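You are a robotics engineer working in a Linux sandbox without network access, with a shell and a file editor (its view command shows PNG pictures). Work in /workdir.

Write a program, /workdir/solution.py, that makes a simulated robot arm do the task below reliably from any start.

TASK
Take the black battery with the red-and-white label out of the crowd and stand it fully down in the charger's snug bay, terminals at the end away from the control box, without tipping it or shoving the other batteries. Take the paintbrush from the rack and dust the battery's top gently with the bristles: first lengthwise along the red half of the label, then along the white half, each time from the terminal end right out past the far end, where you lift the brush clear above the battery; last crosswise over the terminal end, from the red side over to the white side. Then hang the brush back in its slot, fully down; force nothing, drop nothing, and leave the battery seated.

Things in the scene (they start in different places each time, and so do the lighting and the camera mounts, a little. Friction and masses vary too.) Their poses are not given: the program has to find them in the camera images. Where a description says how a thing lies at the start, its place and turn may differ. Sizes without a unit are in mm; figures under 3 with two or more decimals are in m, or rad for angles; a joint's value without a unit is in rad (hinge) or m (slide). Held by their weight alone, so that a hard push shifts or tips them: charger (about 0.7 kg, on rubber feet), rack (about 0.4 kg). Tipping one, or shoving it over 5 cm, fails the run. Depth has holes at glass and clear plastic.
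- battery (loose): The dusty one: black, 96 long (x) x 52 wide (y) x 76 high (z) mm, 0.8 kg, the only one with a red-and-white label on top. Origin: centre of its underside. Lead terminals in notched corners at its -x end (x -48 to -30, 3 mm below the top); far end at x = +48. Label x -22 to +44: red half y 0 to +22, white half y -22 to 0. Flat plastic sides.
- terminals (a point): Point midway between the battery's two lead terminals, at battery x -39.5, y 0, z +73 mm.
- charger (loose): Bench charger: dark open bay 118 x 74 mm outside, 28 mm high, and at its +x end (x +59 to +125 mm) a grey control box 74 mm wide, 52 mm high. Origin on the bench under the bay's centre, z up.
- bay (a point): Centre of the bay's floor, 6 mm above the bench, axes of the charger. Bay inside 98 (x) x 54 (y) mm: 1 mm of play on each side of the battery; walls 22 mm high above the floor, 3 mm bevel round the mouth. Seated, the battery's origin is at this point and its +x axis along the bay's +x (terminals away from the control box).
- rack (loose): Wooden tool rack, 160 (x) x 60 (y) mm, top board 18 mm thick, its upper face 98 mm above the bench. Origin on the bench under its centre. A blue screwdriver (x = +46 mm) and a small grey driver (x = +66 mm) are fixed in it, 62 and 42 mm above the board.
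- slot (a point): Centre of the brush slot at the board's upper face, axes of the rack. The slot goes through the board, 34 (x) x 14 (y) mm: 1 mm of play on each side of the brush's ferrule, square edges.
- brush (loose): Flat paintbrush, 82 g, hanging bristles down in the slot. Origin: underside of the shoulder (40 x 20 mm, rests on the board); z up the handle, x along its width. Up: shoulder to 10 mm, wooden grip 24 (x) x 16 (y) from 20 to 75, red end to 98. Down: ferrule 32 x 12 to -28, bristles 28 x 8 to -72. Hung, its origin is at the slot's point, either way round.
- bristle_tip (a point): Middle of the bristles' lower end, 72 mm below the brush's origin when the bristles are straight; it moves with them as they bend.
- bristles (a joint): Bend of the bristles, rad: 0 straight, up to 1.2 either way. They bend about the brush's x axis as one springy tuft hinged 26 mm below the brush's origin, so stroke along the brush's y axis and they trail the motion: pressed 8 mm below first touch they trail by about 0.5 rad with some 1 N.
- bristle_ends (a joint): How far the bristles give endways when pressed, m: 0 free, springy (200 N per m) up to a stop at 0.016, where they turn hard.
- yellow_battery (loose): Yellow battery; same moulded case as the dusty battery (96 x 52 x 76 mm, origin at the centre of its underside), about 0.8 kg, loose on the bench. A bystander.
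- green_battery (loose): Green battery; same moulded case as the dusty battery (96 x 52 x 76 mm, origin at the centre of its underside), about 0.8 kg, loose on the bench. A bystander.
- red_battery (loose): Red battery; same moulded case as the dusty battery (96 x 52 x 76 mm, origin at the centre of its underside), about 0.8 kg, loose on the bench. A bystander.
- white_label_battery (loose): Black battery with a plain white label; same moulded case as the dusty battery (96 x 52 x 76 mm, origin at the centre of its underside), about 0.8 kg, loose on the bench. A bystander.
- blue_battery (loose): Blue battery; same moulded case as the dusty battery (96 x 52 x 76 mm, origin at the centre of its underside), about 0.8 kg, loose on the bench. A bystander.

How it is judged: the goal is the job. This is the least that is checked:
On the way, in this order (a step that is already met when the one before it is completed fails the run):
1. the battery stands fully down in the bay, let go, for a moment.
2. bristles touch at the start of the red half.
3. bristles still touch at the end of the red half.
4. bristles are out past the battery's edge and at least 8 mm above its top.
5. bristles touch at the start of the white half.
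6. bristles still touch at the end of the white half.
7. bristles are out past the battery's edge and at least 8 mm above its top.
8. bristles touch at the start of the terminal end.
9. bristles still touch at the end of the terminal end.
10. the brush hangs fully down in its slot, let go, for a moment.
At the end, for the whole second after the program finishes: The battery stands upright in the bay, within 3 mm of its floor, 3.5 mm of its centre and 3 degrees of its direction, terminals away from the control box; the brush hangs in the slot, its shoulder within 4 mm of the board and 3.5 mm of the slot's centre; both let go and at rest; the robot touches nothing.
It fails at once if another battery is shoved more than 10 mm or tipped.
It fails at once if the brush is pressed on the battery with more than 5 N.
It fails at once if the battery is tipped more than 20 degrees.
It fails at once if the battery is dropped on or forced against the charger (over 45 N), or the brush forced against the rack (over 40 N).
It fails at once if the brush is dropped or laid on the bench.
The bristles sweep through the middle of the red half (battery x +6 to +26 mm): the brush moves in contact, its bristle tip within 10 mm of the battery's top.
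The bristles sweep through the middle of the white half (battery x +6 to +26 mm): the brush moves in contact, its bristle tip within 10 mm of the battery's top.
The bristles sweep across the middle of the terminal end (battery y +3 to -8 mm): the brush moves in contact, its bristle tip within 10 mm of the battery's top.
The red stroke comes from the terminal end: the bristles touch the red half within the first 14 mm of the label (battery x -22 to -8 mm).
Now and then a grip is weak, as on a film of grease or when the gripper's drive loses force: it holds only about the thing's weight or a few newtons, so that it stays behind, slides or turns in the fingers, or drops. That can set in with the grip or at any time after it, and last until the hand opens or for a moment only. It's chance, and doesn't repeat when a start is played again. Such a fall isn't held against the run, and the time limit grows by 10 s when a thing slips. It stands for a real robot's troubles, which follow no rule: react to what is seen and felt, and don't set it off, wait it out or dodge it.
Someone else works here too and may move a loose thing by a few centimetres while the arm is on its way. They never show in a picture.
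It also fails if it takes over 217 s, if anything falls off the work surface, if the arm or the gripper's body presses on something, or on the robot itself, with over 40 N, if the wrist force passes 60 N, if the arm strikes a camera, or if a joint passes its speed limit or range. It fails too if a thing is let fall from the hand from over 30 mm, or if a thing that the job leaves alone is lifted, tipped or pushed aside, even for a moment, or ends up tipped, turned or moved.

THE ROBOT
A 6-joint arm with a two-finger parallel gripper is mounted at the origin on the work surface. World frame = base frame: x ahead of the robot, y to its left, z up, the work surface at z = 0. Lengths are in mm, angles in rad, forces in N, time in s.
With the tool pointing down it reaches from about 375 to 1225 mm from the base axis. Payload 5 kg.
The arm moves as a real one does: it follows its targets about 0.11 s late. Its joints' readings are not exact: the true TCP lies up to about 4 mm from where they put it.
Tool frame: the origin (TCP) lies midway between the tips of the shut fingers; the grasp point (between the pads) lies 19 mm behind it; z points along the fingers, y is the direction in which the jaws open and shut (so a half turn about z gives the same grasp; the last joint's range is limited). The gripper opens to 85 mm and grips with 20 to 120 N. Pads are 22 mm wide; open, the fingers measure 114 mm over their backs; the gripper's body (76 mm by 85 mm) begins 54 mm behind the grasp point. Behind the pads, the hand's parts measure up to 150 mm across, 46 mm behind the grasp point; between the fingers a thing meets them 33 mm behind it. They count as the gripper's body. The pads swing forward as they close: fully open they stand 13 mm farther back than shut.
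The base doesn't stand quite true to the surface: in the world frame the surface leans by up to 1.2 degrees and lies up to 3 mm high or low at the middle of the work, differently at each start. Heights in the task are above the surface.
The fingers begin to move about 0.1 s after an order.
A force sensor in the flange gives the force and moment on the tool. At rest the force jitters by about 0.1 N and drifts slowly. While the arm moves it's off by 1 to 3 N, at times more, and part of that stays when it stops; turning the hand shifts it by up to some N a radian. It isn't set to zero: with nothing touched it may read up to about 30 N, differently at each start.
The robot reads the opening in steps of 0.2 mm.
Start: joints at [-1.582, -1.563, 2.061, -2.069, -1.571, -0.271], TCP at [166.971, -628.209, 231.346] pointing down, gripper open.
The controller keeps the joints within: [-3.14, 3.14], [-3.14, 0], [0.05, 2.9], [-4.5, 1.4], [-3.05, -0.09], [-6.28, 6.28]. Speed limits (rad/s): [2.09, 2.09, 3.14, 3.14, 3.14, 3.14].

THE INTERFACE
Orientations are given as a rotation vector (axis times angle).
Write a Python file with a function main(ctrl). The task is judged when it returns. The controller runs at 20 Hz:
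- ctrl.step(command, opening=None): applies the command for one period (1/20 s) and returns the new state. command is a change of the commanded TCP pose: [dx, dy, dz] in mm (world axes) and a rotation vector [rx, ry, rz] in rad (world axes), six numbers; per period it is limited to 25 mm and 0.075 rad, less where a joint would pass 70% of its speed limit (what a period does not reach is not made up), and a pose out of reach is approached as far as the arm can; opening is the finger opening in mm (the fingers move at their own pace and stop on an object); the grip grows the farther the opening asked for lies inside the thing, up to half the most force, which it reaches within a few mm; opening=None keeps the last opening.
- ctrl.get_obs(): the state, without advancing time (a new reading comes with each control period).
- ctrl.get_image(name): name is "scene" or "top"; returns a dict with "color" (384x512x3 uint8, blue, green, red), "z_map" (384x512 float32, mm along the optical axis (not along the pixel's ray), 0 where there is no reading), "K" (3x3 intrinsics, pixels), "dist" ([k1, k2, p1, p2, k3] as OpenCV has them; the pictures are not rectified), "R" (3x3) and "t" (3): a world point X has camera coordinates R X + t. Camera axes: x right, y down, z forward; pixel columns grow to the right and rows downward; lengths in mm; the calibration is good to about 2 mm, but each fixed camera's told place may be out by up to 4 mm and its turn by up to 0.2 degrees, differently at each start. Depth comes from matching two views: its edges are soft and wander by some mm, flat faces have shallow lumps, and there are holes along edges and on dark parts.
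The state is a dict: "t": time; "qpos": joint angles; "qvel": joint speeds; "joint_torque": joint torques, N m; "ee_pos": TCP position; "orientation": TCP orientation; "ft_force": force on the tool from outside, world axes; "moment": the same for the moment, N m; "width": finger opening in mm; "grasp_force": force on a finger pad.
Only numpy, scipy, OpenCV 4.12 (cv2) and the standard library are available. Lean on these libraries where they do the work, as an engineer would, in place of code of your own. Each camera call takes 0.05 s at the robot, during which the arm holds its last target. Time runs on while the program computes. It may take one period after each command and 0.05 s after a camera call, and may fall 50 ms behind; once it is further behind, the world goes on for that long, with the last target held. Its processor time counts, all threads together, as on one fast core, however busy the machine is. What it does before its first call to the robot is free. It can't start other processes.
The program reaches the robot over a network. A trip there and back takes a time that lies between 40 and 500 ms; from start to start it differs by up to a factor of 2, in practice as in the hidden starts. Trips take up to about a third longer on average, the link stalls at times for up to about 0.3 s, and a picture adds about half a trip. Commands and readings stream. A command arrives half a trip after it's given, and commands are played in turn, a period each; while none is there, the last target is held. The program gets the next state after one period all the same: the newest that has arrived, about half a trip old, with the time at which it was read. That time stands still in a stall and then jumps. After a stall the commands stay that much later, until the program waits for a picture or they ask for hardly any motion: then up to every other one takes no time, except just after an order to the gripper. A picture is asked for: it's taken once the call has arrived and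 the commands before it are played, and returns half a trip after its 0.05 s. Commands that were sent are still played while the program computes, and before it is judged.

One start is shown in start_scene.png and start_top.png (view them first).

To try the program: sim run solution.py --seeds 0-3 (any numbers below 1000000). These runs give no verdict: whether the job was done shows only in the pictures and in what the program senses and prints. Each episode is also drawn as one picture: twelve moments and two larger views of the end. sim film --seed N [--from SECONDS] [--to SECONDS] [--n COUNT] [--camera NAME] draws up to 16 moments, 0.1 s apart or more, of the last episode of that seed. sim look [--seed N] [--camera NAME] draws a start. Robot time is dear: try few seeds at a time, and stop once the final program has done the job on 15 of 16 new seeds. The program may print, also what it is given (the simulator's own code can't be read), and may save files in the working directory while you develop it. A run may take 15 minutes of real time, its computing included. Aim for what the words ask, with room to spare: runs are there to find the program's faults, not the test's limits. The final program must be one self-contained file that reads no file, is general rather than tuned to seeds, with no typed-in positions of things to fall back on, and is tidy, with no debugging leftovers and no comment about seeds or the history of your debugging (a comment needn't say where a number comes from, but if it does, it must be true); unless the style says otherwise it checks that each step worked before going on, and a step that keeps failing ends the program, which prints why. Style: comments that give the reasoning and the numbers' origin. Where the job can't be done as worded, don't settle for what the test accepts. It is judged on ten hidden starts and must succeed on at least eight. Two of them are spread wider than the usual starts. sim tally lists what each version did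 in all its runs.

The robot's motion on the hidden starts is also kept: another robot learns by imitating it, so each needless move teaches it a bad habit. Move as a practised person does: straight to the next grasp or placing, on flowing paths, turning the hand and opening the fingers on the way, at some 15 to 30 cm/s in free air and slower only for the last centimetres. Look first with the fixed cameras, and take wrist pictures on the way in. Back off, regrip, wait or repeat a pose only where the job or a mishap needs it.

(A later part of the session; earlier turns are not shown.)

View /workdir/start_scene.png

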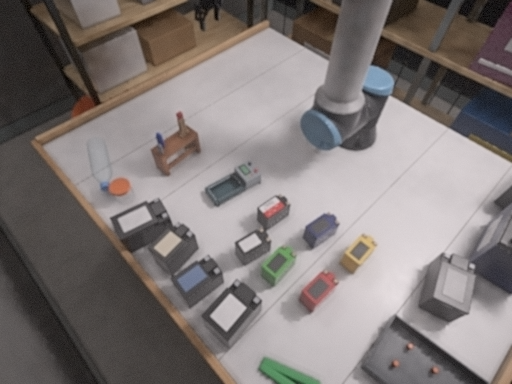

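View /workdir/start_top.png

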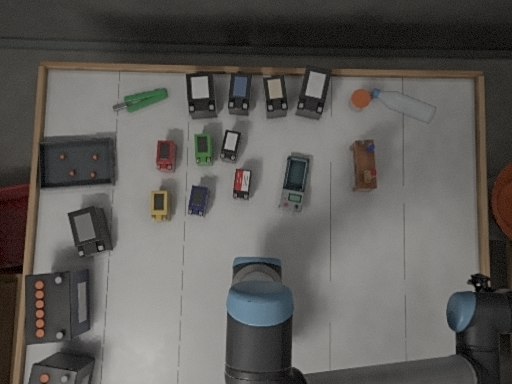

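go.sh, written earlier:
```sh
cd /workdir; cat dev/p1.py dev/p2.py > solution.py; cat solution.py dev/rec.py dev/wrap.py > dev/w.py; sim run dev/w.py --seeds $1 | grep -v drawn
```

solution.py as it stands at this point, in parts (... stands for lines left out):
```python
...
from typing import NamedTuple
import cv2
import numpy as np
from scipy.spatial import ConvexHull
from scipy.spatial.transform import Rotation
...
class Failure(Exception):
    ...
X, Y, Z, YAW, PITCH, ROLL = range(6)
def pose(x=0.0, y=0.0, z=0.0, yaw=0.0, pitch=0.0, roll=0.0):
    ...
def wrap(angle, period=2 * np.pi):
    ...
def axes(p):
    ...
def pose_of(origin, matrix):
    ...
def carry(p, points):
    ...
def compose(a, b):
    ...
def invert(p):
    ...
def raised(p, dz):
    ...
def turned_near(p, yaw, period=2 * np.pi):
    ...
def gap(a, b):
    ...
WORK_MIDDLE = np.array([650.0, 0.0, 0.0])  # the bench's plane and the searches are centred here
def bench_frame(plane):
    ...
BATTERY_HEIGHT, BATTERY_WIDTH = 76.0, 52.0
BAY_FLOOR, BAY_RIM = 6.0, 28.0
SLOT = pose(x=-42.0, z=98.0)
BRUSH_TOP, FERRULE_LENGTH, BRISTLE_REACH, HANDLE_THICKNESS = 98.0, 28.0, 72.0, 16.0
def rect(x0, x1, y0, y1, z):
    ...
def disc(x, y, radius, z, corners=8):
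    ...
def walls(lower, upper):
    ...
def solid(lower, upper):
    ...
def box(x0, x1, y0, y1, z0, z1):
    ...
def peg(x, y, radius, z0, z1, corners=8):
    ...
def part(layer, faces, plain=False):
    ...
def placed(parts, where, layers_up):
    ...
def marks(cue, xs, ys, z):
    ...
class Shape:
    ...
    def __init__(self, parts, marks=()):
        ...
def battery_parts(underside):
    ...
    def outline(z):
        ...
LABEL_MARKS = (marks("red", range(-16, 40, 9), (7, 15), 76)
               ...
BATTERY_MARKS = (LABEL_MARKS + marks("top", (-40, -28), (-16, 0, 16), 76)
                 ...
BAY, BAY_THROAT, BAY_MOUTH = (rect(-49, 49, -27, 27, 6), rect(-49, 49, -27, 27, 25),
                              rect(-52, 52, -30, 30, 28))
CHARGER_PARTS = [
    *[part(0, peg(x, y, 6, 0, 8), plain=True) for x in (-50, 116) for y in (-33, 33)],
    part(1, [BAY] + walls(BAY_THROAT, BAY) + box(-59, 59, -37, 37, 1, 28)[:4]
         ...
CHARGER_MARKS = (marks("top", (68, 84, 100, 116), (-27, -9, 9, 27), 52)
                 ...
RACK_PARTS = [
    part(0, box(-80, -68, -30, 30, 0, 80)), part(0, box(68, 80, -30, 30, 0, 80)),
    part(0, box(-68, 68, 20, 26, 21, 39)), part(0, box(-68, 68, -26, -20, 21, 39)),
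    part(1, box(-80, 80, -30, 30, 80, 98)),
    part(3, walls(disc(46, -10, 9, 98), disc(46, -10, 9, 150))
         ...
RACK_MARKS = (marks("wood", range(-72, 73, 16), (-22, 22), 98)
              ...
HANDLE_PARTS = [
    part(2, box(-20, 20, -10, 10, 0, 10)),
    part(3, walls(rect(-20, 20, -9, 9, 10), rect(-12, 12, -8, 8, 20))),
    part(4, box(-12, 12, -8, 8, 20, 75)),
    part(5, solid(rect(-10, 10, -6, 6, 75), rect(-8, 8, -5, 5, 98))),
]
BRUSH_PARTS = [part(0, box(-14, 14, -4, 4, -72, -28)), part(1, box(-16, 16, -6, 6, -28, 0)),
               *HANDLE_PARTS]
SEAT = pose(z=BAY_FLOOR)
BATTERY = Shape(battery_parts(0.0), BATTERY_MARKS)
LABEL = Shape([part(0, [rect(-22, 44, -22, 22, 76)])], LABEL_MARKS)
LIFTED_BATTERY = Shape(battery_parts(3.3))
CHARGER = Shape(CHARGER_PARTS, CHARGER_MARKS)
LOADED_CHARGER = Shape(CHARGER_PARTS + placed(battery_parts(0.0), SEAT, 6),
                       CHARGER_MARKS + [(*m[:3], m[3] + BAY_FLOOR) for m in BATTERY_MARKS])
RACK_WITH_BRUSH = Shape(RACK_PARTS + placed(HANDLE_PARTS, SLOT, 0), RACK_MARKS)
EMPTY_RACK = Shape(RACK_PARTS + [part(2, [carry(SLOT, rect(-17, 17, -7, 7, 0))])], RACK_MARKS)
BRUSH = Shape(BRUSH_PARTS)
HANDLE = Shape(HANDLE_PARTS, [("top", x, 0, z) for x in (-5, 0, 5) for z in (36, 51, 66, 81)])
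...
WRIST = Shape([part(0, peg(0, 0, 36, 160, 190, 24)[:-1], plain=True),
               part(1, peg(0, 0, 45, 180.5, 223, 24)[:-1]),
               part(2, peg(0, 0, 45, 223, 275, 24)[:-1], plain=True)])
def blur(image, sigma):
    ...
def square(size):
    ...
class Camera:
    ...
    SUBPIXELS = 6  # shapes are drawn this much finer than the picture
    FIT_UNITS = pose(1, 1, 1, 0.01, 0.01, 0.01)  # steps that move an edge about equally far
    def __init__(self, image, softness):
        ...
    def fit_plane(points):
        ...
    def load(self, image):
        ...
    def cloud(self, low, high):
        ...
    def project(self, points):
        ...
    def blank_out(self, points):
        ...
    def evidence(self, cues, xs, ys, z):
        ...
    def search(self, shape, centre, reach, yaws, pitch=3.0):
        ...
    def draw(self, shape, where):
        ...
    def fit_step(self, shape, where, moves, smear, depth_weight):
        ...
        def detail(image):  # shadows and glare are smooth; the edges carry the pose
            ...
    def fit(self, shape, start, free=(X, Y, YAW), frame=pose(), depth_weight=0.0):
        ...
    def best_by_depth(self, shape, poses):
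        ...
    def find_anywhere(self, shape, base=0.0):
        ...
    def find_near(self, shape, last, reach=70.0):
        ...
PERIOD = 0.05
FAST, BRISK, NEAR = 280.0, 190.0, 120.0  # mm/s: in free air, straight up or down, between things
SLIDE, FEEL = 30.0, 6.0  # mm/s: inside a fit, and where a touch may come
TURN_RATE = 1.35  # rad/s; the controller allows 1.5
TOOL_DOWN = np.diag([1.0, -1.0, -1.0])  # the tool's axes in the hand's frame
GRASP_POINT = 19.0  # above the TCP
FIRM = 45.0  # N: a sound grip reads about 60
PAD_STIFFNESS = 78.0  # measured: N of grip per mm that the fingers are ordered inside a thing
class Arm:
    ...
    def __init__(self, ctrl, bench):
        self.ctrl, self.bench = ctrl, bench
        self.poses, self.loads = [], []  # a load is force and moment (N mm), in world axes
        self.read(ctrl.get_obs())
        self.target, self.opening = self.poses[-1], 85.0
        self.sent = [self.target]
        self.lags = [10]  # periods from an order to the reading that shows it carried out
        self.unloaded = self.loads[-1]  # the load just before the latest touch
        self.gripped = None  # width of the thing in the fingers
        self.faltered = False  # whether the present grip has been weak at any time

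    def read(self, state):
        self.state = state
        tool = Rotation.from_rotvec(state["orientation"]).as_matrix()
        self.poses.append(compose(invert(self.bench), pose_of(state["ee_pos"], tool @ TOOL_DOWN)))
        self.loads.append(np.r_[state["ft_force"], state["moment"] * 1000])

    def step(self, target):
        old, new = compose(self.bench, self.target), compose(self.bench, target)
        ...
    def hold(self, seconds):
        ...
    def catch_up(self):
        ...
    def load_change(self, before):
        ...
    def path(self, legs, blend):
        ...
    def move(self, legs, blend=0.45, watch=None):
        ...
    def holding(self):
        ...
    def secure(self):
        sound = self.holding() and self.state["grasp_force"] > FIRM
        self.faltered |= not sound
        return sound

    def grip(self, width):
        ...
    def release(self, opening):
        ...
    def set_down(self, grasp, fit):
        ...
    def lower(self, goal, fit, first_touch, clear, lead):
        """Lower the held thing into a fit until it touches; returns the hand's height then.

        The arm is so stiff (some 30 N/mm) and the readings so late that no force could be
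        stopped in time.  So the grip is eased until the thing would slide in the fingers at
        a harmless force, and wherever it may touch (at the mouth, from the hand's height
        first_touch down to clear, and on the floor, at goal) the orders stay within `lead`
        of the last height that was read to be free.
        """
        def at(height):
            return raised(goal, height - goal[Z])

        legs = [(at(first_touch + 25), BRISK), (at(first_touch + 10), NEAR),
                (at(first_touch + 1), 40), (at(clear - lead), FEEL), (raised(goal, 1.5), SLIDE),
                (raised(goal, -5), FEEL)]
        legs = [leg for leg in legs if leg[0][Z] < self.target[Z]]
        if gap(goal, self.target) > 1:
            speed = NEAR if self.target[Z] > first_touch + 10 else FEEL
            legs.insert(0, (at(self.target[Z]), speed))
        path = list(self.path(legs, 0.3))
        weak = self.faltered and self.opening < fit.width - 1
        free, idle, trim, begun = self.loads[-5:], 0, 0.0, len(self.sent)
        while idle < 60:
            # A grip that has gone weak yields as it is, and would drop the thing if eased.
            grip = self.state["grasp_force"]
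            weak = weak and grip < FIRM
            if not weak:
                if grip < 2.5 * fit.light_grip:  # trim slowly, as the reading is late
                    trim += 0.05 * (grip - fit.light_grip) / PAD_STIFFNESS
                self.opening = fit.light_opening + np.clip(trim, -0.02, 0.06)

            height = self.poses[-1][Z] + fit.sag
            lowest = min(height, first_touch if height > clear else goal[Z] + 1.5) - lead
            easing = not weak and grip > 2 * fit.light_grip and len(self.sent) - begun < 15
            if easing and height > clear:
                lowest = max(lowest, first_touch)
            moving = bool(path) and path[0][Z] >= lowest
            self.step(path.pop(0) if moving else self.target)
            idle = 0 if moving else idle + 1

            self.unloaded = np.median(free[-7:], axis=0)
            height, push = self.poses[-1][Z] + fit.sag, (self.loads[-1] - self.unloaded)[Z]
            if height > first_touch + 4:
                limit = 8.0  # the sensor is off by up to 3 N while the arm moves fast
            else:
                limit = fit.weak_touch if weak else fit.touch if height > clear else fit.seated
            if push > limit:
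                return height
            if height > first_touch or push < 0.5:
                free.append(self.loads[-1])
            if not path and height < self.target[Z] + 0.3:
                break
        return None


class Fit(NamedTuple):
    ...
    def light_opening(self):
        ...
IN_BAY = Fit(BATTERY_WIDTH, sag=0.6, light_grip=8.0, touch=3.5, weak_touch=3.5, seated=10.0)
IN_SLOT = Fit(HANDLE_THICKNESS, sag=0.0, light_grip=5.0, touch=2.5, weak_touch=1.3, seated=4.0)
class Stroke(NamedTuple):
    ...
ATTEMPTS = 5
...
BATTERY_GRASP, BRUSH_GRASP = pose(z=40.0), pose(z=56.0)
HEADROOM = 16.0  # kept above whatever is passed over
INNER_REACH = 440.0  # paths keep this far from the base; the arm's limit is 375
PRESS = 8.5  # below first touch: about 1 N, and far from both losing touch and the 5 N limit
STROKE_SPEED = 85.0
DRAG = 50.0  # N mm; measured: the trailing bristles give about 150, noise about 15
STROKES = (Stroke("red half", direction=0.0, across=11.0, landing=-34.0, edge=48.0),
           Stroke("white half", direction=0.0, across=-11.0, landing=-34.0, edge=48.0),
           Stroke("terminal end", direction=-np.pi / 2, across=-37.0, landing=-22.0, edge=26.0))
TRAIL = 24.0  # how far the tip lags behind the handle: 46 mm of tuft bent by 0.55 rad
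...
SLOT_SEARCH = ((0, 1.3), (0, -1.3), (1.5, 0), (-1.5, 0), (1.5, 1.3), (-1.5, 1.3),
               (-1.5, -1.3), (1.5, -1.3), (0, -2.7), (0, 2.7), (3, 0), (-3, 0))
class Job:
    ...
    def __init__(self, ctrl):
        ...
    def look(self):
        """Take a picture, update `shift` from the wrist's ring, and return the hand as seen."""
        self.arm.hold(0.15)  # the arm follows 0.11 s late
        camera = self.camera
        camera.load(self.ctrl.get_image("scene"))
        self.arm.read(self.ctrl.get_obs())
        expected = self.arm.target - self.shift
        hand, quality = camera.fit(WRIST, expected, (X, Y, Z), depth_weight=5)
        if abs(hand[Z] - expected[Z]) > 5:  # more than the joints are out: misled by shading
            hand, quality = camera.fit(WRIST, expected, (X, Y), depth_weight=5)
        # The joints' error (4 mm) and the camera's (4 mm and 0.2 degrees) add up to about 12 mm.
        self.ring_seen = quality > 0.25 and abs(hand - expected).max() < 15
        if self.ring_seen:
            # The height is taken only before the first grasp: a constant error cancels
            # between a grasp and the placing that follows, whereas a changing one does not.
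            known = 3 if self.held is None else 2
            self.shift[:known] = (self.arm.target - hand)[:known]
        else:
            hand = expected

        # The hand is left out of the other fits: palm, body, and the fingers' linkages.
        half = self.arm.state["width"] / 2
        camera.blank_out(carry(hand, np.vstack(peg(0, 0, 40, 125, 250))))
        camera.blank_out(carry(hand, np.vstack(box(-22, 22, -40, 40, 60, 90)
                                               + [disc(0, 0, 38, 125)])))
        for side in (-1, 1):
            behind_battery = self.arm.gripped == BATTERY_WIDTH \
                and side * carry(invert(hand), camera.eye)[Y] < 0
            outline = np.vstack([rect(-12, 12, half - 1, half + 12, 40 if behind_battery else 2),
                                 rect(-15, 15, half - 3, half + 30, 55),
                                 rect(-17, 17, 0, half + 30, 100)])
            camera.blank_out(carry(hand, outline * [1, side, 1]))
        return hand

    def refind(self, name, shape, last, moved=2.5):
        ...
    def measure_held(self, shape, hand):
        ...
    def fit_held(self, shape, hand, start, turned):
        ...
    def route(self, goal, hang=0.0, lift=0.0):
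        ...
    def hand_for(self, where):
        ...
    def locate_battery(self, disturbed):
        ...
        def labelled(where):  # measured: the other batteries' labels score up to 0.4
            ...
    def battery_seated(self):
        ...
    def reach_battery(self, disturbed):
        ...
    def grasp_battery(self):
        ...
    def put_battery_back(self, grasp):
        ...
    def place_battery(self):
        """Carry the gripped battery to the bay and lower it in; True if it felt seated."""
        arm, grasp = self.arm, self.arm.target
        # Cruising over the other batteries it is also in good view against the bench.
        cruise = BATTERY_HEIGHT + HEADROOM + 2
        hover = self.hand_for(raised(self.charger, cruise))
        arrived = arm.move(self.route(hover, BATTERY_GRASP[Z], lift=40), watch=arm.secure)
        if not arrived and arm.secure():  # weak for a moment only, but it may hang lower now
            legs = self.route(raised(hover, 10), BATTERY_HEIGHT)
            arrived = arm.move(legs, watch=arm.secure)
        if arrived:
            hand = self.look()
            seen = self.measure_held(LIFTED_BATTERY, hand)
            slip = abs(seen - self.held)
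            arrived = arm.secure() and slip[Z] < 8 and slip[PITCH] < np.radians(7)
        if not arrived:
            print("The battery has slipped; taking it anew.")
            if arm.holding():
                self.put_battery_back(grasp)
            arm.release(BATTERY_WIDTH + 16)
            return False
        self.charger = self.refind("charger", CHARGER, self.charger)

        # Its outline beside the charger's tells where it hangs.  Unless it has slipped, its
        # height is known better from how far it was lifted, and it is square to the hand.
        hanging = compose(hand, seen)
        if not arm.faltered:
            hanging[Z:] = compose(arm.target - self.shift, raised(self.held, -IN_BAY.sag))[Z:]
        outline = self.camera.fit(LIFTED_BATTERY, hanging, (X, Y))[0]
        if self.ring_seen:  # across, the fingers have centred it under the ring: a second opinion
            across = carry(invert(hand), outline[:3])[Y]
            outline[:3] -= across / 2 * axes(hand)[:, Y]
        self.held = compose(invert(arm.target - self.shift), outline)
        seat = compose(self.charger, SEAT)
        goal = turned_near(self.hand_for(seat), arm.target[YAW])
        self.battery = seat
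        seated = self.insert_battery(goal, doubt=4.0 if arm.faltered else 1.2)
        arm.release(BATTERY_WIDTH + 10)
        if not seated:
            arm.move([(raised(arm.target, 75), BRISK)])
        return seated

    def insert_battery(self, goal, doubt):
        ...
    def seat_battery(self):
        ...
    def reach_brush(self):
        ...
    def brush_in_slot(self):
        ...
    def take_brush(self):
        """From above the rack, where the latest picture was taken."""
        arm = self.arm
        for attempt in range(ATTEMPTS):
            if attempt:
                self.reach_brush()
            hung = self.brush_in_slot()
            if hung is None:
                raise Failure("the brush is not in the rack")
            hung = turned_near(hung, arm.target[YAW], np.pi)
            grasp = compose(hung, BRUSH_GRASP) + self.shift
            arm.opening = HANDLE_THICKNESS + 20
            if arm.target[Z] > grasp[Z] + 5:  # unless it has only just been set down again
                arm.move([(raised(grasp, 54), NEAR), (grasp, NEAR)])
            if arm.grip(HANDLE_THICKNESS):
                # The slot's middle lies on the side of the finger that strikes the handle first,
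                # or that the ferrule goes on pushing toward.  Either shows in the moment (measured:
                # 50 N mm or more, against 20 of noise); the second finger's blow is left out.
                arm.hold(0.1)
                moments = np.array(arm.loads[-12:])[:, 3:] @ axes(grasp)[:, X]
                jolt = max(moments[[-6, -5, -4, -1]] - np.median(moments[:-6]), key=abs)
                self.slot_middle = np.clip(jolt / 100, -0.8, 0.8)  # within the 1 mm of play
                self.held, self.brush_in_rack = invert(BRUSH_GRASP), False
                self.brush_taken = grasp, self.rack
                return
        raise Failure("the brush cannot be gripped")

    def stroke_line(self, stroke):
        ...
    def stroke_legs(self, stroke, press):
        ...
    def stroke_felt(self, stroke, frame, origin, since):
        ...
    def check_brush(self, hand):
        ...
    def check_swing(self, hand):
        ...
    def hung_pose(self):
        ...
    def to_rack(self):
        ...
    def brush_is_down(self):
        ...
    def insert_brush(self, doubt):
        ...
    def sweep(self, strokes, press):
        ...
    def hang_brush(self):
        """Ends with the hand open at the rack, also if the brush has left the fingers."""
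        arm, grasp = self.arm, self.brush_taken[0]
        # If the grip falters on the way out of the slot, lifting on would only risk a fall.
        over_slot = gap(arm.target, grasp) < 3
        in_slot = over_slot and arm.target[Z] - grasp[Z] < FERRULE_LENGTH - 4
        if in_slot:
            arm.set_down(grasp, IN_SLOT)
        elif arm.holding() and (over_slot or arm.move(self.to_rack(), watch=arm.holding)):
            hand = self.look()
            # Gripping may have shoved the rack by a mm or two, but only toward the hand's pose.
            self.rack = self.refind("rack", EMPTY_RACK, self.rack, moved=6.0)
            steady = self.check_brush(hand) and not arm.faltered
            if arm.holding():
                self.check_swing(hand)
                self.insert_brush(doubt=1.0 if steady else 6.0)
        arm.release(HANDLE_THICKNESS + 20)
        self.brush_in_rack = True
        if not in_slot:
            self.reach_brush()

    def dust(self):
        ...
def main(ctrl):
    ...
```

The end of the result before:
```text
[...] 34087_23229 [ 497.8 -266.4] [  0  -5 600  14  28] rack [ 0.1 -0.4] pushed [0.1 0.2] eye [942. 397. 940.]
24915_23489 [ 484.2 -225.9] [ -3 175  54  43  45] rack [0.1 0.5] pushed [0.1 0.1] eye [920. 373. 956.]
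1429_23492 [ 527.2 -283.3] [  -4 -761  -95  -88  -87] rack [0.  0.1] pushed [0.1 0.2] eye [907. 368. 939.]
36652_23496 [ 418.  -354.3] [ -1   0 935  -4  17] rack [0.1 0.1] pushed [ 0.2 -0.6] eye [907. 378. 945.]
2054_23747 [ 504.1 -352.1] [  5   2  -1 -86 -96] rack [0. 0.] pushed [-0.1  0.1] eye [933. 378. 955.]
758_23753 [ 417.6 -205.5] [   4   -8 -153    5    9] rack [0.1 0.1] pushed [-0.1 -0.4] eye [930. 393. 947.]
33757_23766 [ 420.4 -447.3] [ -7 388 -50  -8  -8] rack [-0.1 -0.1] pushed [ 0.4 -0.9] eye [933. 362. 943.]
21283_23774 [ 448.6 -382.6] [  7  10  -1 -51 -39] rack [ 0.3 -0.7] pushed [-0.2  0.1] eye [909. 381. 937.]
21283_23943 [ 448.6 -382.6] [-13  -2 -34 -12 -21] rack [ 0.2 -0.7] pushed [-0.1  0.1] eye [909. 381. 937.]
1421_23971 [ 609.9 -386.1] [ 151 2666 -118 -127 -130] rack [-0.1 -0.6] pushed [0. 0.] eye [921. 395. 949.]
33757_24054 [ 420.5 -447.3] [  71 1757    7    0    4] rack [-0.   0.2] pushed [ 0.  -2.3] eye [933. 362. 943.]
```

```bash
cd /workdir; python3 - <<'E'
F='dev/p2.py';s=open(F).read()
def rep(a,b,n=1):
    global s
    assert s.count(a)==n,(a,s.count(a))
    s=s.replace(a,b);open(F,'w').write(s)
rep("self.brush_taken = grasp, self.rack","self.brush_taken = arm.target, self.rack")
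rep('''            # Gripping may have shoved the rack by a mm or two, but only toward the hand's pose.
            self.rack = self.refind("rack", EMPTY_RACK, self.rack, moved=6.0)
''','''            # Gripping may have shoved the rack a few mm, but only into line with the hand.
            # And if the brush has only just been drawn out, the rack may still be rocking.
            if not over_slot:
                self.rack = self.refind("rack", EMPTY_RACK, self.rack, moved=8.0)
''')
rep('''        self.arm.hold(0.15)  # the arm follows 0.11 s late
''','''        self.arm.hold(0.15)  # the arm follows 0.11 s late
''')
rep('''        self.read(ctrl.get_obs())
        self.target, self.opening = self.poses[-1], 85.0
''','''        self.opening = 85.0
        self.gripped = None  # width of the thing in the fingers
        self.faltered = False  # whether the present grip has been weak at any time
        self.read(ctrl.get_obs())
        self.target = self.poses[-1]
''')
rep('''  # the load just before the latest touch
        self.gripped = None  # width of the thing in the fingers
        self.faltered = False  # whether the present grip has been weak at any time
''','''  # the load just before the latest touch
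''')
rep('''state["moment"] * 1000])
''','''state["moment"] * 1000])
        if self.gripping_firmly() and not self.secure():
            self.faltered = True
''')
rep('''        sound = self.holding() and self.state["grasp_force"] > FIRM
        self.faltered |= not sound
        return sound
''','''        return self.holding() and self.state["grasp_force"] > FIRM

    def gripping_firmly(self):
        """Whether a firm grip is ordered, whatever the fingers make of it."""
        return self.gripped is not None and self.opening < self.gripped - 1
''')
rep("self.faltered and self.opening < fit.width - 1","self.faltered and self.gripping_firmly()")
rep('''            arrived = arm.secure() and slip[Z] < 8 and slip[PITCH] < np.radians(7)
''','''            # Measured: the fit is good to about 2 mm and 1 degree.
            arm.faltered |= slip[Z] > 5
            arrived = arm.secure() and slip[Z] < 8 and slip[PITCH] < np.radians(7)
''')
E
cat dev/p1.py dev/p2.py > solution.py;awk 'length>100{print NR": "$0}' solution.py;  sh dev/go.sh 302,303,306,109
```

```text
seed 302: ran (40.95 s, 1.56 s of it while the program computed)
  peaks (forces smoothed over 0.04 s; joint_speed as a share of its limit): {'wrist_N': 14.44, 'joint_speed': 0.57}; upsets: ['battery was moved 35 mm at 3.5 s']
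  printed:
    0.0-0.9 __init__ [456.6  39.9   4.7] [ 641.4 -172.4 -178.5] [ 448.4 -382.8    5.8]
    4.1-4.7 look [ 2.9 -3.   0.1] 
    4.7-4.7 locate_battery True [ 210.9 -230.5    0.  -175.9    0.     0. ]
    9.2-9.7 look [ 2.3 -3.4  1. ] 
    9.7-9.9 measure_held [-0.2  1.2  0.2] faltered False
    10.0-13.5 lower touch 0.4 grip 23.5
    15.6-16.2 look [ 2.5 -2.2  0.9] 
    16.2-16.3 locate_battery True [-0.1  0.4  6.  -1.1  0.   0. ]
    20.2-20.8 look [ 2.2 -1.9  0.9] 
    20.8-20.8 refind battery [-0.1 -0.1 -0.1]
    20.8-21.0 measure_held [0.  1.2 0. ] faltered False
    29.9-30.6 look [ 1.7 -2.3  0.6] 
    30.7-30.8 measure_held [0.  0.3 0. ] faltered False
    30.8-30.8 check_swing [  0.   0. -56.   0.   0.   0.] middle 0.6
    30.8-32.2 lower touch 27.8 grip 3.4
    The ferrule has touched the slot's edge; shifting it.
    33.0-33.9 lower touch 28.0 grip 3.6
    The ferrule has touched the slot's edge; shifting it.
    34.7-38.0 lower touch -0.4 grip 3.4
    38.9-39.4 look [ 2.  -2.1  0.9] 
    [97. 86.]
    [93. 84.]
    [171. 165.]
    Done: the battery is seated and dusted, and the brush is back in its slot.
    saved 21283_24208
seed 303: ran (38.59 s, 1.45 s of it while the program computed)
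  peaks (forces smoothed over 0.04 s; joint_speed as a share of its limit): {'wrist_N': 19.19, 'joint_speed': 0.46}
  printed:
    0.0-0.9 __init__ [514.  205.2  -6.9] [ 424.3 -139.7  173.2] [ 420.5 -447.3   10.3]
    4.6-5.0 look [ 2.4  2.2 -1.5] 
    5.0-5.1 locate_battery True [ -48.3 -353.     0.   179.7    0.     0. ]
    9.7-10.1 look [ 0.9 -1.7 -2.6] 
    10.1-10.2 measure_held [ 0.5 -1.3 -0.8] faltered False
    10.3-12.4 lower touch 19.1 grip 8.0
    The battery has touched the bay's mouth; shifting it.
    13.1-15.9 lower touch -0.3 grip 8.7
    18.0-18.4 look [-0.1 -2.7 -3.6] 
    18.5-18.6 locate_battery True [ 1.1 -0.4  6.   0.3  0.   0. ]
    22.2-22.6 look [ 2.4  0.6 -0.8] 
    22.6-22.7 refind battery [ 0.  -0.1 -0.1]
    22.7-22.8 measure_held [0. 1. 0.] faltered False
    31.7-32.1 look [-0.3 -2.6 -3.2] 
    32.2-32.3 measure_held [0.  0.3 0. ] faltered False
    32.3-32.3 check_swing [  0.   0. -56.   0.   0.   0.] middle -0.8
    32.3-33.6 lower touch 27.6 grip 8.3
    34.1-35.8 lower touch 0.4 grip 2.7
    36.7-37.1 look [-0.1 -2.7 -3.5] 
    [171. 171.]
    [181. 167.]
    [226. 207.]
    37.1-37.2 refind rack [ 0.2 -1.5  0.5]
    Done: the battery is seated and dusted, and the brush is back in its slot.
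    saved 33757_24206
seed 306: ran (40.17 s, 2.05 s of it while the program computed)
  peaks (forces smoothed over 0.04 s; joint_speed as a share of its limit): {'wrist_N': 21.1, 'joint_speed': 0.45}; upsets: ['battery was moved 31 mm at 4.2 s']
  printed:
    0.0-1.0 __init__ [529.6 285.5  -7.2] [ 521.9   -3.3 -169.8] [ 609.9 -386.1  -14.5]
    5.0-5.5 look [-0.4  3.3  0. ] 
    5.5-5.6 locate_battery True [ -29.2 -276.9    0.   162.8    0.     0. ]
    10.2-10.8 look [-1.3 -2.5  0. ] 
    10.8-11.0 measure_held [ 2.2 -1.9 -0.1] faltered False
    11.1-13.0 lower touch 20.9 grip 7.9
    The battery has touched the bay's mouth; shifting it.
    13.7-16.6 lower touch 0.6 grip 8.9
    18.9-19.6 look [-3.8 -8.2  0. ] 
    19.6-19.8 locate_battery True [ 1.1 -0.9  6.   0.4  0.   0. ]
    23.8-24.2 look [ 0.3 -0.4  4.8] 
    24.2-24.3 refind battery [-0.1  0.  -0.1]
    24.3-24.4 measure_held [0.  6.1 0. ] faltered False
    33.5-34.0 look [-4.  -8.4  0. ] 
    34.0-34.1 measure_held [0.  4.6 0. ] faltered False
    34.1-34.1 check_swing [  0.   0. -56.   0.   0.   0.] middle -0.8
    34.1-37.3 lower touch -0.7 grip 3.6
    38.2-38.7 look [-3.9 -7.7  0. ] 
    [123. 120.]
    [126. 116.]
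    [212. 179.]
    38.7-38.8 refind rack [-1.6 -6.3 -0.1]
    Done: the battery is seated and dusted, and the brush is back in its slot.
    saved 1421_24206
seed 109: ran (41.74 s, 2.11 s of it while the program computed)
  peaks (forces smoothed over 0.04 s; joint_speed as a share of its limit): {'wrist_N': 29.87, 'joint_speed': 0.58}
  printed:
    0.0-1.1 __init__ [484.7 270.1   3.2] [ 421.2 -163.   175.5] [ 432.8 -298.7   -0.2]
    5.0-5.5 look [ 2.8 -5.5  0.2] 
    5.5-5.5 locate_battery True [ -28.6 -436.9    0.  -172.1    0.     0. ]
    7.2-7.7 move INTERRUPTED at [486.  258.5  77.1] w 51.7 f 20.0
    The battery has slipped; taking it anew.
    7.7-8.3 move INTERRUPTED at [486.9 264.7  77.1] w 46.0 f 0.3
    8.4-9.0 look [ 3.  -5.2  0.2] 
    9.0-9.2 locate_battery True [ -29.6 -434.7    0.  -169.1    0.     0. ]
    13.9-14.5 look [ 1.8 -8.4 -0.1] 
    14.5-14.7 measure_held [ 2.2 -0.4 -1.9] faltered False
    14.8-18.4 lower touch 0.5 grip 11.9
    19.9-20.4 look [ 2.2 -5.5  2. ] 
    20.5-20.6 locate_battery True [ 0.5  0.9  6.  -0.5  0.   0. ]
    22.2-22.6 move INTERRUPTED at [ 393.  -304.1  174.2] w 15.8 f 6.1
    [0 0]
    23.4-23.4 stroke_felt red half NOT FELT
    The brush has slipped; taking it anew.
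    26.1-26.6 look [ 2.8 -5.2  2.3] 
    26.6-26.7 refind battery [-0.2  0.3 -0.2]
    26.7-26.7 measure_held [ 0.  -9.1  0. ] faltered False
    35.0-35.5 look [ 2.7 -7.2  2.3] 
    35.6-35.7 measure_held [0.  1.3 0. ] faltered False
    35.7-35.8 check_swing [  0.   0. -56.   0.   0.   0.] middle -0.8
    35.8-38.8 lower touch -0.1 grip 3.6
    39.7-40.2 look [ 2.  -5.6  2. ] 
    [163. 157.]
    [166. 158.]
    [232. 212.]
    Done: the battery is seated and dusted, and the brush is back in its slot.
    saved 52635_24217
4 run
```

```bash
cd /workdir; cat > dev/tr2.py <<'E'
import sys,glob,pickle,os;sys.path.insert(0,'.')
from solution import *
np.set_printoptions(precision=1,suppress=True,linewidth=220)
T=[]
for f in sorted(glob.glob('data/run_*.pk'),key=os.path.getmtime)[-46:]:
  d=pickle.load(open(f,'rb'));cam=Camera(d['pics'][1]['im'],.9);Zs=[]
  for p in d['pics'][2:]:
    cam.load(p['im']);e=p['target']-p['shift']
    h,q=cam.fit(WRIST,e,(X,Y,Z),depth_weight=5);Zs.append((p['target']-h)[Z])
    if abs(h-e)[Z]>4.2:
        g,r=cam.fit(WRIST,e,(X,Y),depth_weight=5);print('   ',f[9:-3],p['tag'],(p['target']-h)[:3],round(q,3),(p['target']-g)[:3],round(r,3))
        u,v=cam.project(carry(e,[0,0,200])).astype(int);im=cv2.copyMakeBorder(cam.colour,40,40,40,40,0);x=cv2.resize(im[v:v+80,u:u+80],None,fx=5,fy=5,interpolation=cv2.INTER_CUBIC)
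        for z in(180.5,223):
          for k in cam.project(carry(h,disc(0,0,45,z,24))):cv2.circle(x,tuple(((k-[u-40,v-40]+.5)*5).astype(int).tolist()),1,(0,255,0),-1)
        T.append(x)
  print(f[9:-3],np.array(Zs),'planes',Camera(d['pics'][0]['im'],.5).plane*[1e3,1e3,1],cam.plane*[1e3,1e3,1])
T=T[:16];T+=[T[0]*0]*(-len(T)%4);cv2.imwrite('pics/z.png',np.vstack([np.hstack(T[i:i+4]) for i in range(0,len(T),4)]))
E
python3 dev/tr2.py
```

View /workdir/pics/z.png

```text
39939_21339 [1.6 1.3] planes [-14.    1.2  -5.8] [-13.1   4.4   3.5]
6566_21339 [-0.6  1. ] planes [-15.3   3.   -4.9] [-15.8   1.9  -7.1]
20519_21361 [0.6 0.9 0.9 0.8 0.5 0.7] planes [ 2.6 19.3 -1.3] [-1.  17.5  3.4]
18581_21367 [0.3 2.8 1.4 1.8 1.2] planes [-9.  -3.4 -1.2] [-12.3  -0.7   3.5]
6566_21606 [-0.2  1.   1.7  1.7  1.4  1.5] planes [-15.3   3.   -4.9] [-15.4   2.3  -7.1]
18581_21607 [-0.2  2.2  1.3  1.2  1.3  1.9] planes [-9.  -3.4 -1.2] [-12.3  -0.7   3.5]
39939_21608 [1.7 1.1 2.4 1.8 2.2 2.5] planes [-14.    1.2  -5.8] [-12.8   4.4   3.5]
20881_21617 [2.6 1.8 1.7 2.  2.1 2.5 2. ] planes [14.7 15.4  4.9] [ 7.6 17.9  3.8]
39292_21772 [-1.3  0.5  0.1 -0.5  0.3  0.1] planes [10.2 -7.4  4.4] [ 9.9 -3.2 -2.6]
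30890_21773 [1.7 3.3 2.5 4.1 2.5 2.4] planes [16.9 -6.7  3.1] [ 17.  -10.3   0.1]
12634_21774 [-0.7  0.4  0.5 -0.4  0.7  1.2] planes [ 4.9 17.1  0.6] [ 4.7 19.3 -3.3]
14254_21776 [-1.3 -1.8 -1.1 -2.4 -1.2 -1.3] planes [-6.8  5.3  4.3] [-8.6  6.  -0. ]
18963_21834 [1.4 2.7 3.8 3.6 4.  3.9] planes [18.9  6.   7. ] [19.2  5.   0.8]
10067_21835 [1.9 2.2 3.2 2.6 2.5 3.1] planes [ 5.  19.  -1.9] [ 7.1 16.3  2.3]
1603_21841 [1.8 0.5 1.6 2.5 2.7 1.6] planes [-0.3 -9.9  5.5] [-4.2 -4.7 -1.2]
31500_21842 [0.2 1.7 1.2 1.  0.9 0.6] planes [14.  12.2  4.5] [ 9.8 11.8  2.3]
25229_21888 [-1.1 -0.5  0.7 -1.1  0.3  0.4] planes [-14.6  -4.5  -1.6] [-15.   -5.9  -1.2]
40896_21899 [ 0.7  0.6 -0.1 -0.4 -0.6  0.   0.1 -0.9  0.2] planes [ 13.1 -14.3   7.4] [ 13.9 -12.4   0.4]
30890_22087 [0.2 3.7 2.3 2.7 1.8 3.4 2.5 2.4] planes [16.9 -6.7  3.1] [ 16.7 -10.2   0.1]
14254_22160 [-1.8 -1.7 -0.3 -1.8 -1.3 -1.2 -3.1 -2.1 -2.3 -0.9 -2.4] planes [-6.8  5.3  4.3] [-8.6  6.  -0. ]
33956_22339 [1.8 2.9 3.5 3.7 3.6 3.3] planes [ 9.6 -8.7 -1.3] [ 7.8 -8.3  1.2]
10276_22340 [3.5 2.7 3.2 3.7 3.2 3.2] planes [12.3 19.9  0.1] [11.6 14.9  3.3]
12051_22340 [1.3 1.4 2.1 2.8 2.8 2. ] planes [-13.7  -5.3  -8.9] [-15.7  -4.3  -1.1]
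4588_22368 [-1.6  0.2 -0.6 -0.9 -0.1 -1.1 -0.9] planes [-3.7 -5.1 -2. ] [-11.1  -3.6  -7.4]
12051_22480 [2.6 1.6 1.9 2.1 2.2 3.2 2.7 1.9] planes [-13.7  -5.3  -8.9] [-16.5  -4.2  -1.1]
33956_22547 [2.4 2.5 3.6 3.8 3.7 3.1 3.1 3.5 3.3] planes [ 9.6 -8.7 -1.3] [ 7.8 -8.3  1.2]
34087_22909 [-0.6  0.1  1.2 -0.8  0.7  1.5] planes [-7.5 10.5 -6.8] [-7.4  8.9 -5.4]
52635_22949 [0.1 1.1 2.  2.3 1.3 1.7 1.7 3.  1.7 2.3] planes [  7.8 -20.1   4.1] [  7.8 -16.3   2.5]
34087_23083 [ 0.  -1.2 -0.1  1.4 -0.7  0.9  1.9] planes [-7.5 10.5 -6.8] [-7.7  8.9 -5.3]
52635_23171 [ 1.  -0.9 -0.4  2.1  2.7  2.1  1. ] planes [  7.8 -20.1   4.1] [  7.4 -16.2   2.5]
34087_23229 [ 0.  -0.6 -1.9  0.9 -0.5  0.9  1.8] planes [-7.5 10.5 -6.8] [-7.7  8.9 -5.3]
    24915_23400 reach_battery [  1.7  -0.5 -13.1] 0.595 [ 1.6 -0.4  0. ] 0.642
24915_23400 [-13.1] planes [20.1 -3.6  4.7] [20.1 -2.5  6.1]
    24915_23489 reach_battery [ 1.3 -0.7 -9.9] 0.6 [ 1.3 -0.6  0. ] 0.636
24915_23489 [-9.9  1.5  2.8  1.5  2.4  2.5] planes [20.1 -3.6  4.7] [19.6 -2.4  6.2]
1429_23492 [0.7 2.  1.4 1.2 1.7 2.1] planes [ 9.9  4.5 -1.6] [4.4 4.9 6.2]
36652_23496 [ 1.  -1.2 -1.3 -0.1 -0.9 -1.4] planes [-0.5  3.9  0.8] [-4.2  2.5 -3.9]
2054_23747 [ 0.2 -0.7  0.8  0.4  0.2  0.8] planes [8.6 1.3 4.3] [ 4.5  5.4 -0.6]
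758_23753 [-2.1 -0.5 -0.2 -0.4  0.1  0.1] planes [-5.2 13.1  1.8] [-7.7 11.1  0.9]
33757_23766 [-2.  -2.2 -3.4 -2.7 -3.6 -0.8 -3.1 -3.5] planes [-2.7 -5.2 -0.2] [-4.7 -7.2  1.8]
21283_23774 [0.1 1.2 0.9 0.9 0.8 1. ] planes [14.3  3.2  2. ] [14.1  2.1 -3. ]
21283_23943 [0.  1.4 1.2 0.7 0.8 0.8] planes [14.3  3.2  2. ] [14.1  2.4 -3. ]
    1421_23971 reach_battery [1.9 4.3 5.3] 0.68 [-0.4  3.3  0. ] 0.653
    1421_23971 place_battery [0.6 0.4 5.8] 0.708 [-1.3 -2.5  0. ] 0.686
    1421_23971 reach_brush [-1.9 -2.   5.3] 0.724 [-3.9 -7.9  0. ] 0.684
    1421_23971 sweep [-2.1 -2.6  4.9] 0.725 [-3.8 -7.8  0. ] 0.682
    1421_23971 insert_brush [-2.1 -2.9  4.2] 0.714 [-3.6 -7.2  0. ] 0.681
1421_23971 [5.3 5.8 5.3 4.9 4.2] planes [-2.4 21.  -7.9] [-2.6 17.9  4.9]
33757_24054 [-1.6 -2.9 -2.  -3.8 -0.6 -3.1 -3.1] planes [-2.7 -5.2 -0.2] [-4.8 -7.4  1.9]
33757_24206 [-1.5 -2.6 -3.6 -0.8 -3.2 -3.5] planes [-2.7 -5.2 -0.2] [-4.5 -7.6  2. ]
    1421_24206 reach_battery [1.8 4.2 5. ] 0.683 [-0.4  3.3  0. ] 0.654
    1421_24206 place_battery [0.8 0.5 5.9] 0.726 [-1.3 -2.5  0. ] 0.691
    1421_24206 reach_brush [-2.  -2.9  5. ] 0.715 [-3.8 -8.2  0. ] 0.673
    1421_24206 sweep [ 0.3 -0.4  4.8] 0.714 [-1.8 -3.4  0. ] 0.676
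    1421_24206 to_rack [-2.  -1.8  6.1] 0.73 [-4.  -8.4  0. ] 0.648
    1421_24206 reach_brush [-2.1 -2.4  5. ] 0.718 [-3.9 -7.7  0. ] 0.671
1421_24206 [5.  5.9 5.  4.8 6.1 5. ] planes [-2.4 21.  -7.9] [-3.  17.6  4.9]
21283_24208 [0.1 1.  0.9 0.9 0.6 0.9] planes [14.3  3.2  2. ] [14.3  2.5 -3.1]
    52635_24217 reach_battery [ 2.4 -5.  -7.8] 0.635 [ 3.  -5.2  0.2] 0.691
52635_24217 [ 0.2 -7.8 -0.1  2.   2.3  2.3  2. ] planes [  7.8 -20.1   4.1] [  7.9 -16.3   2.5]
```

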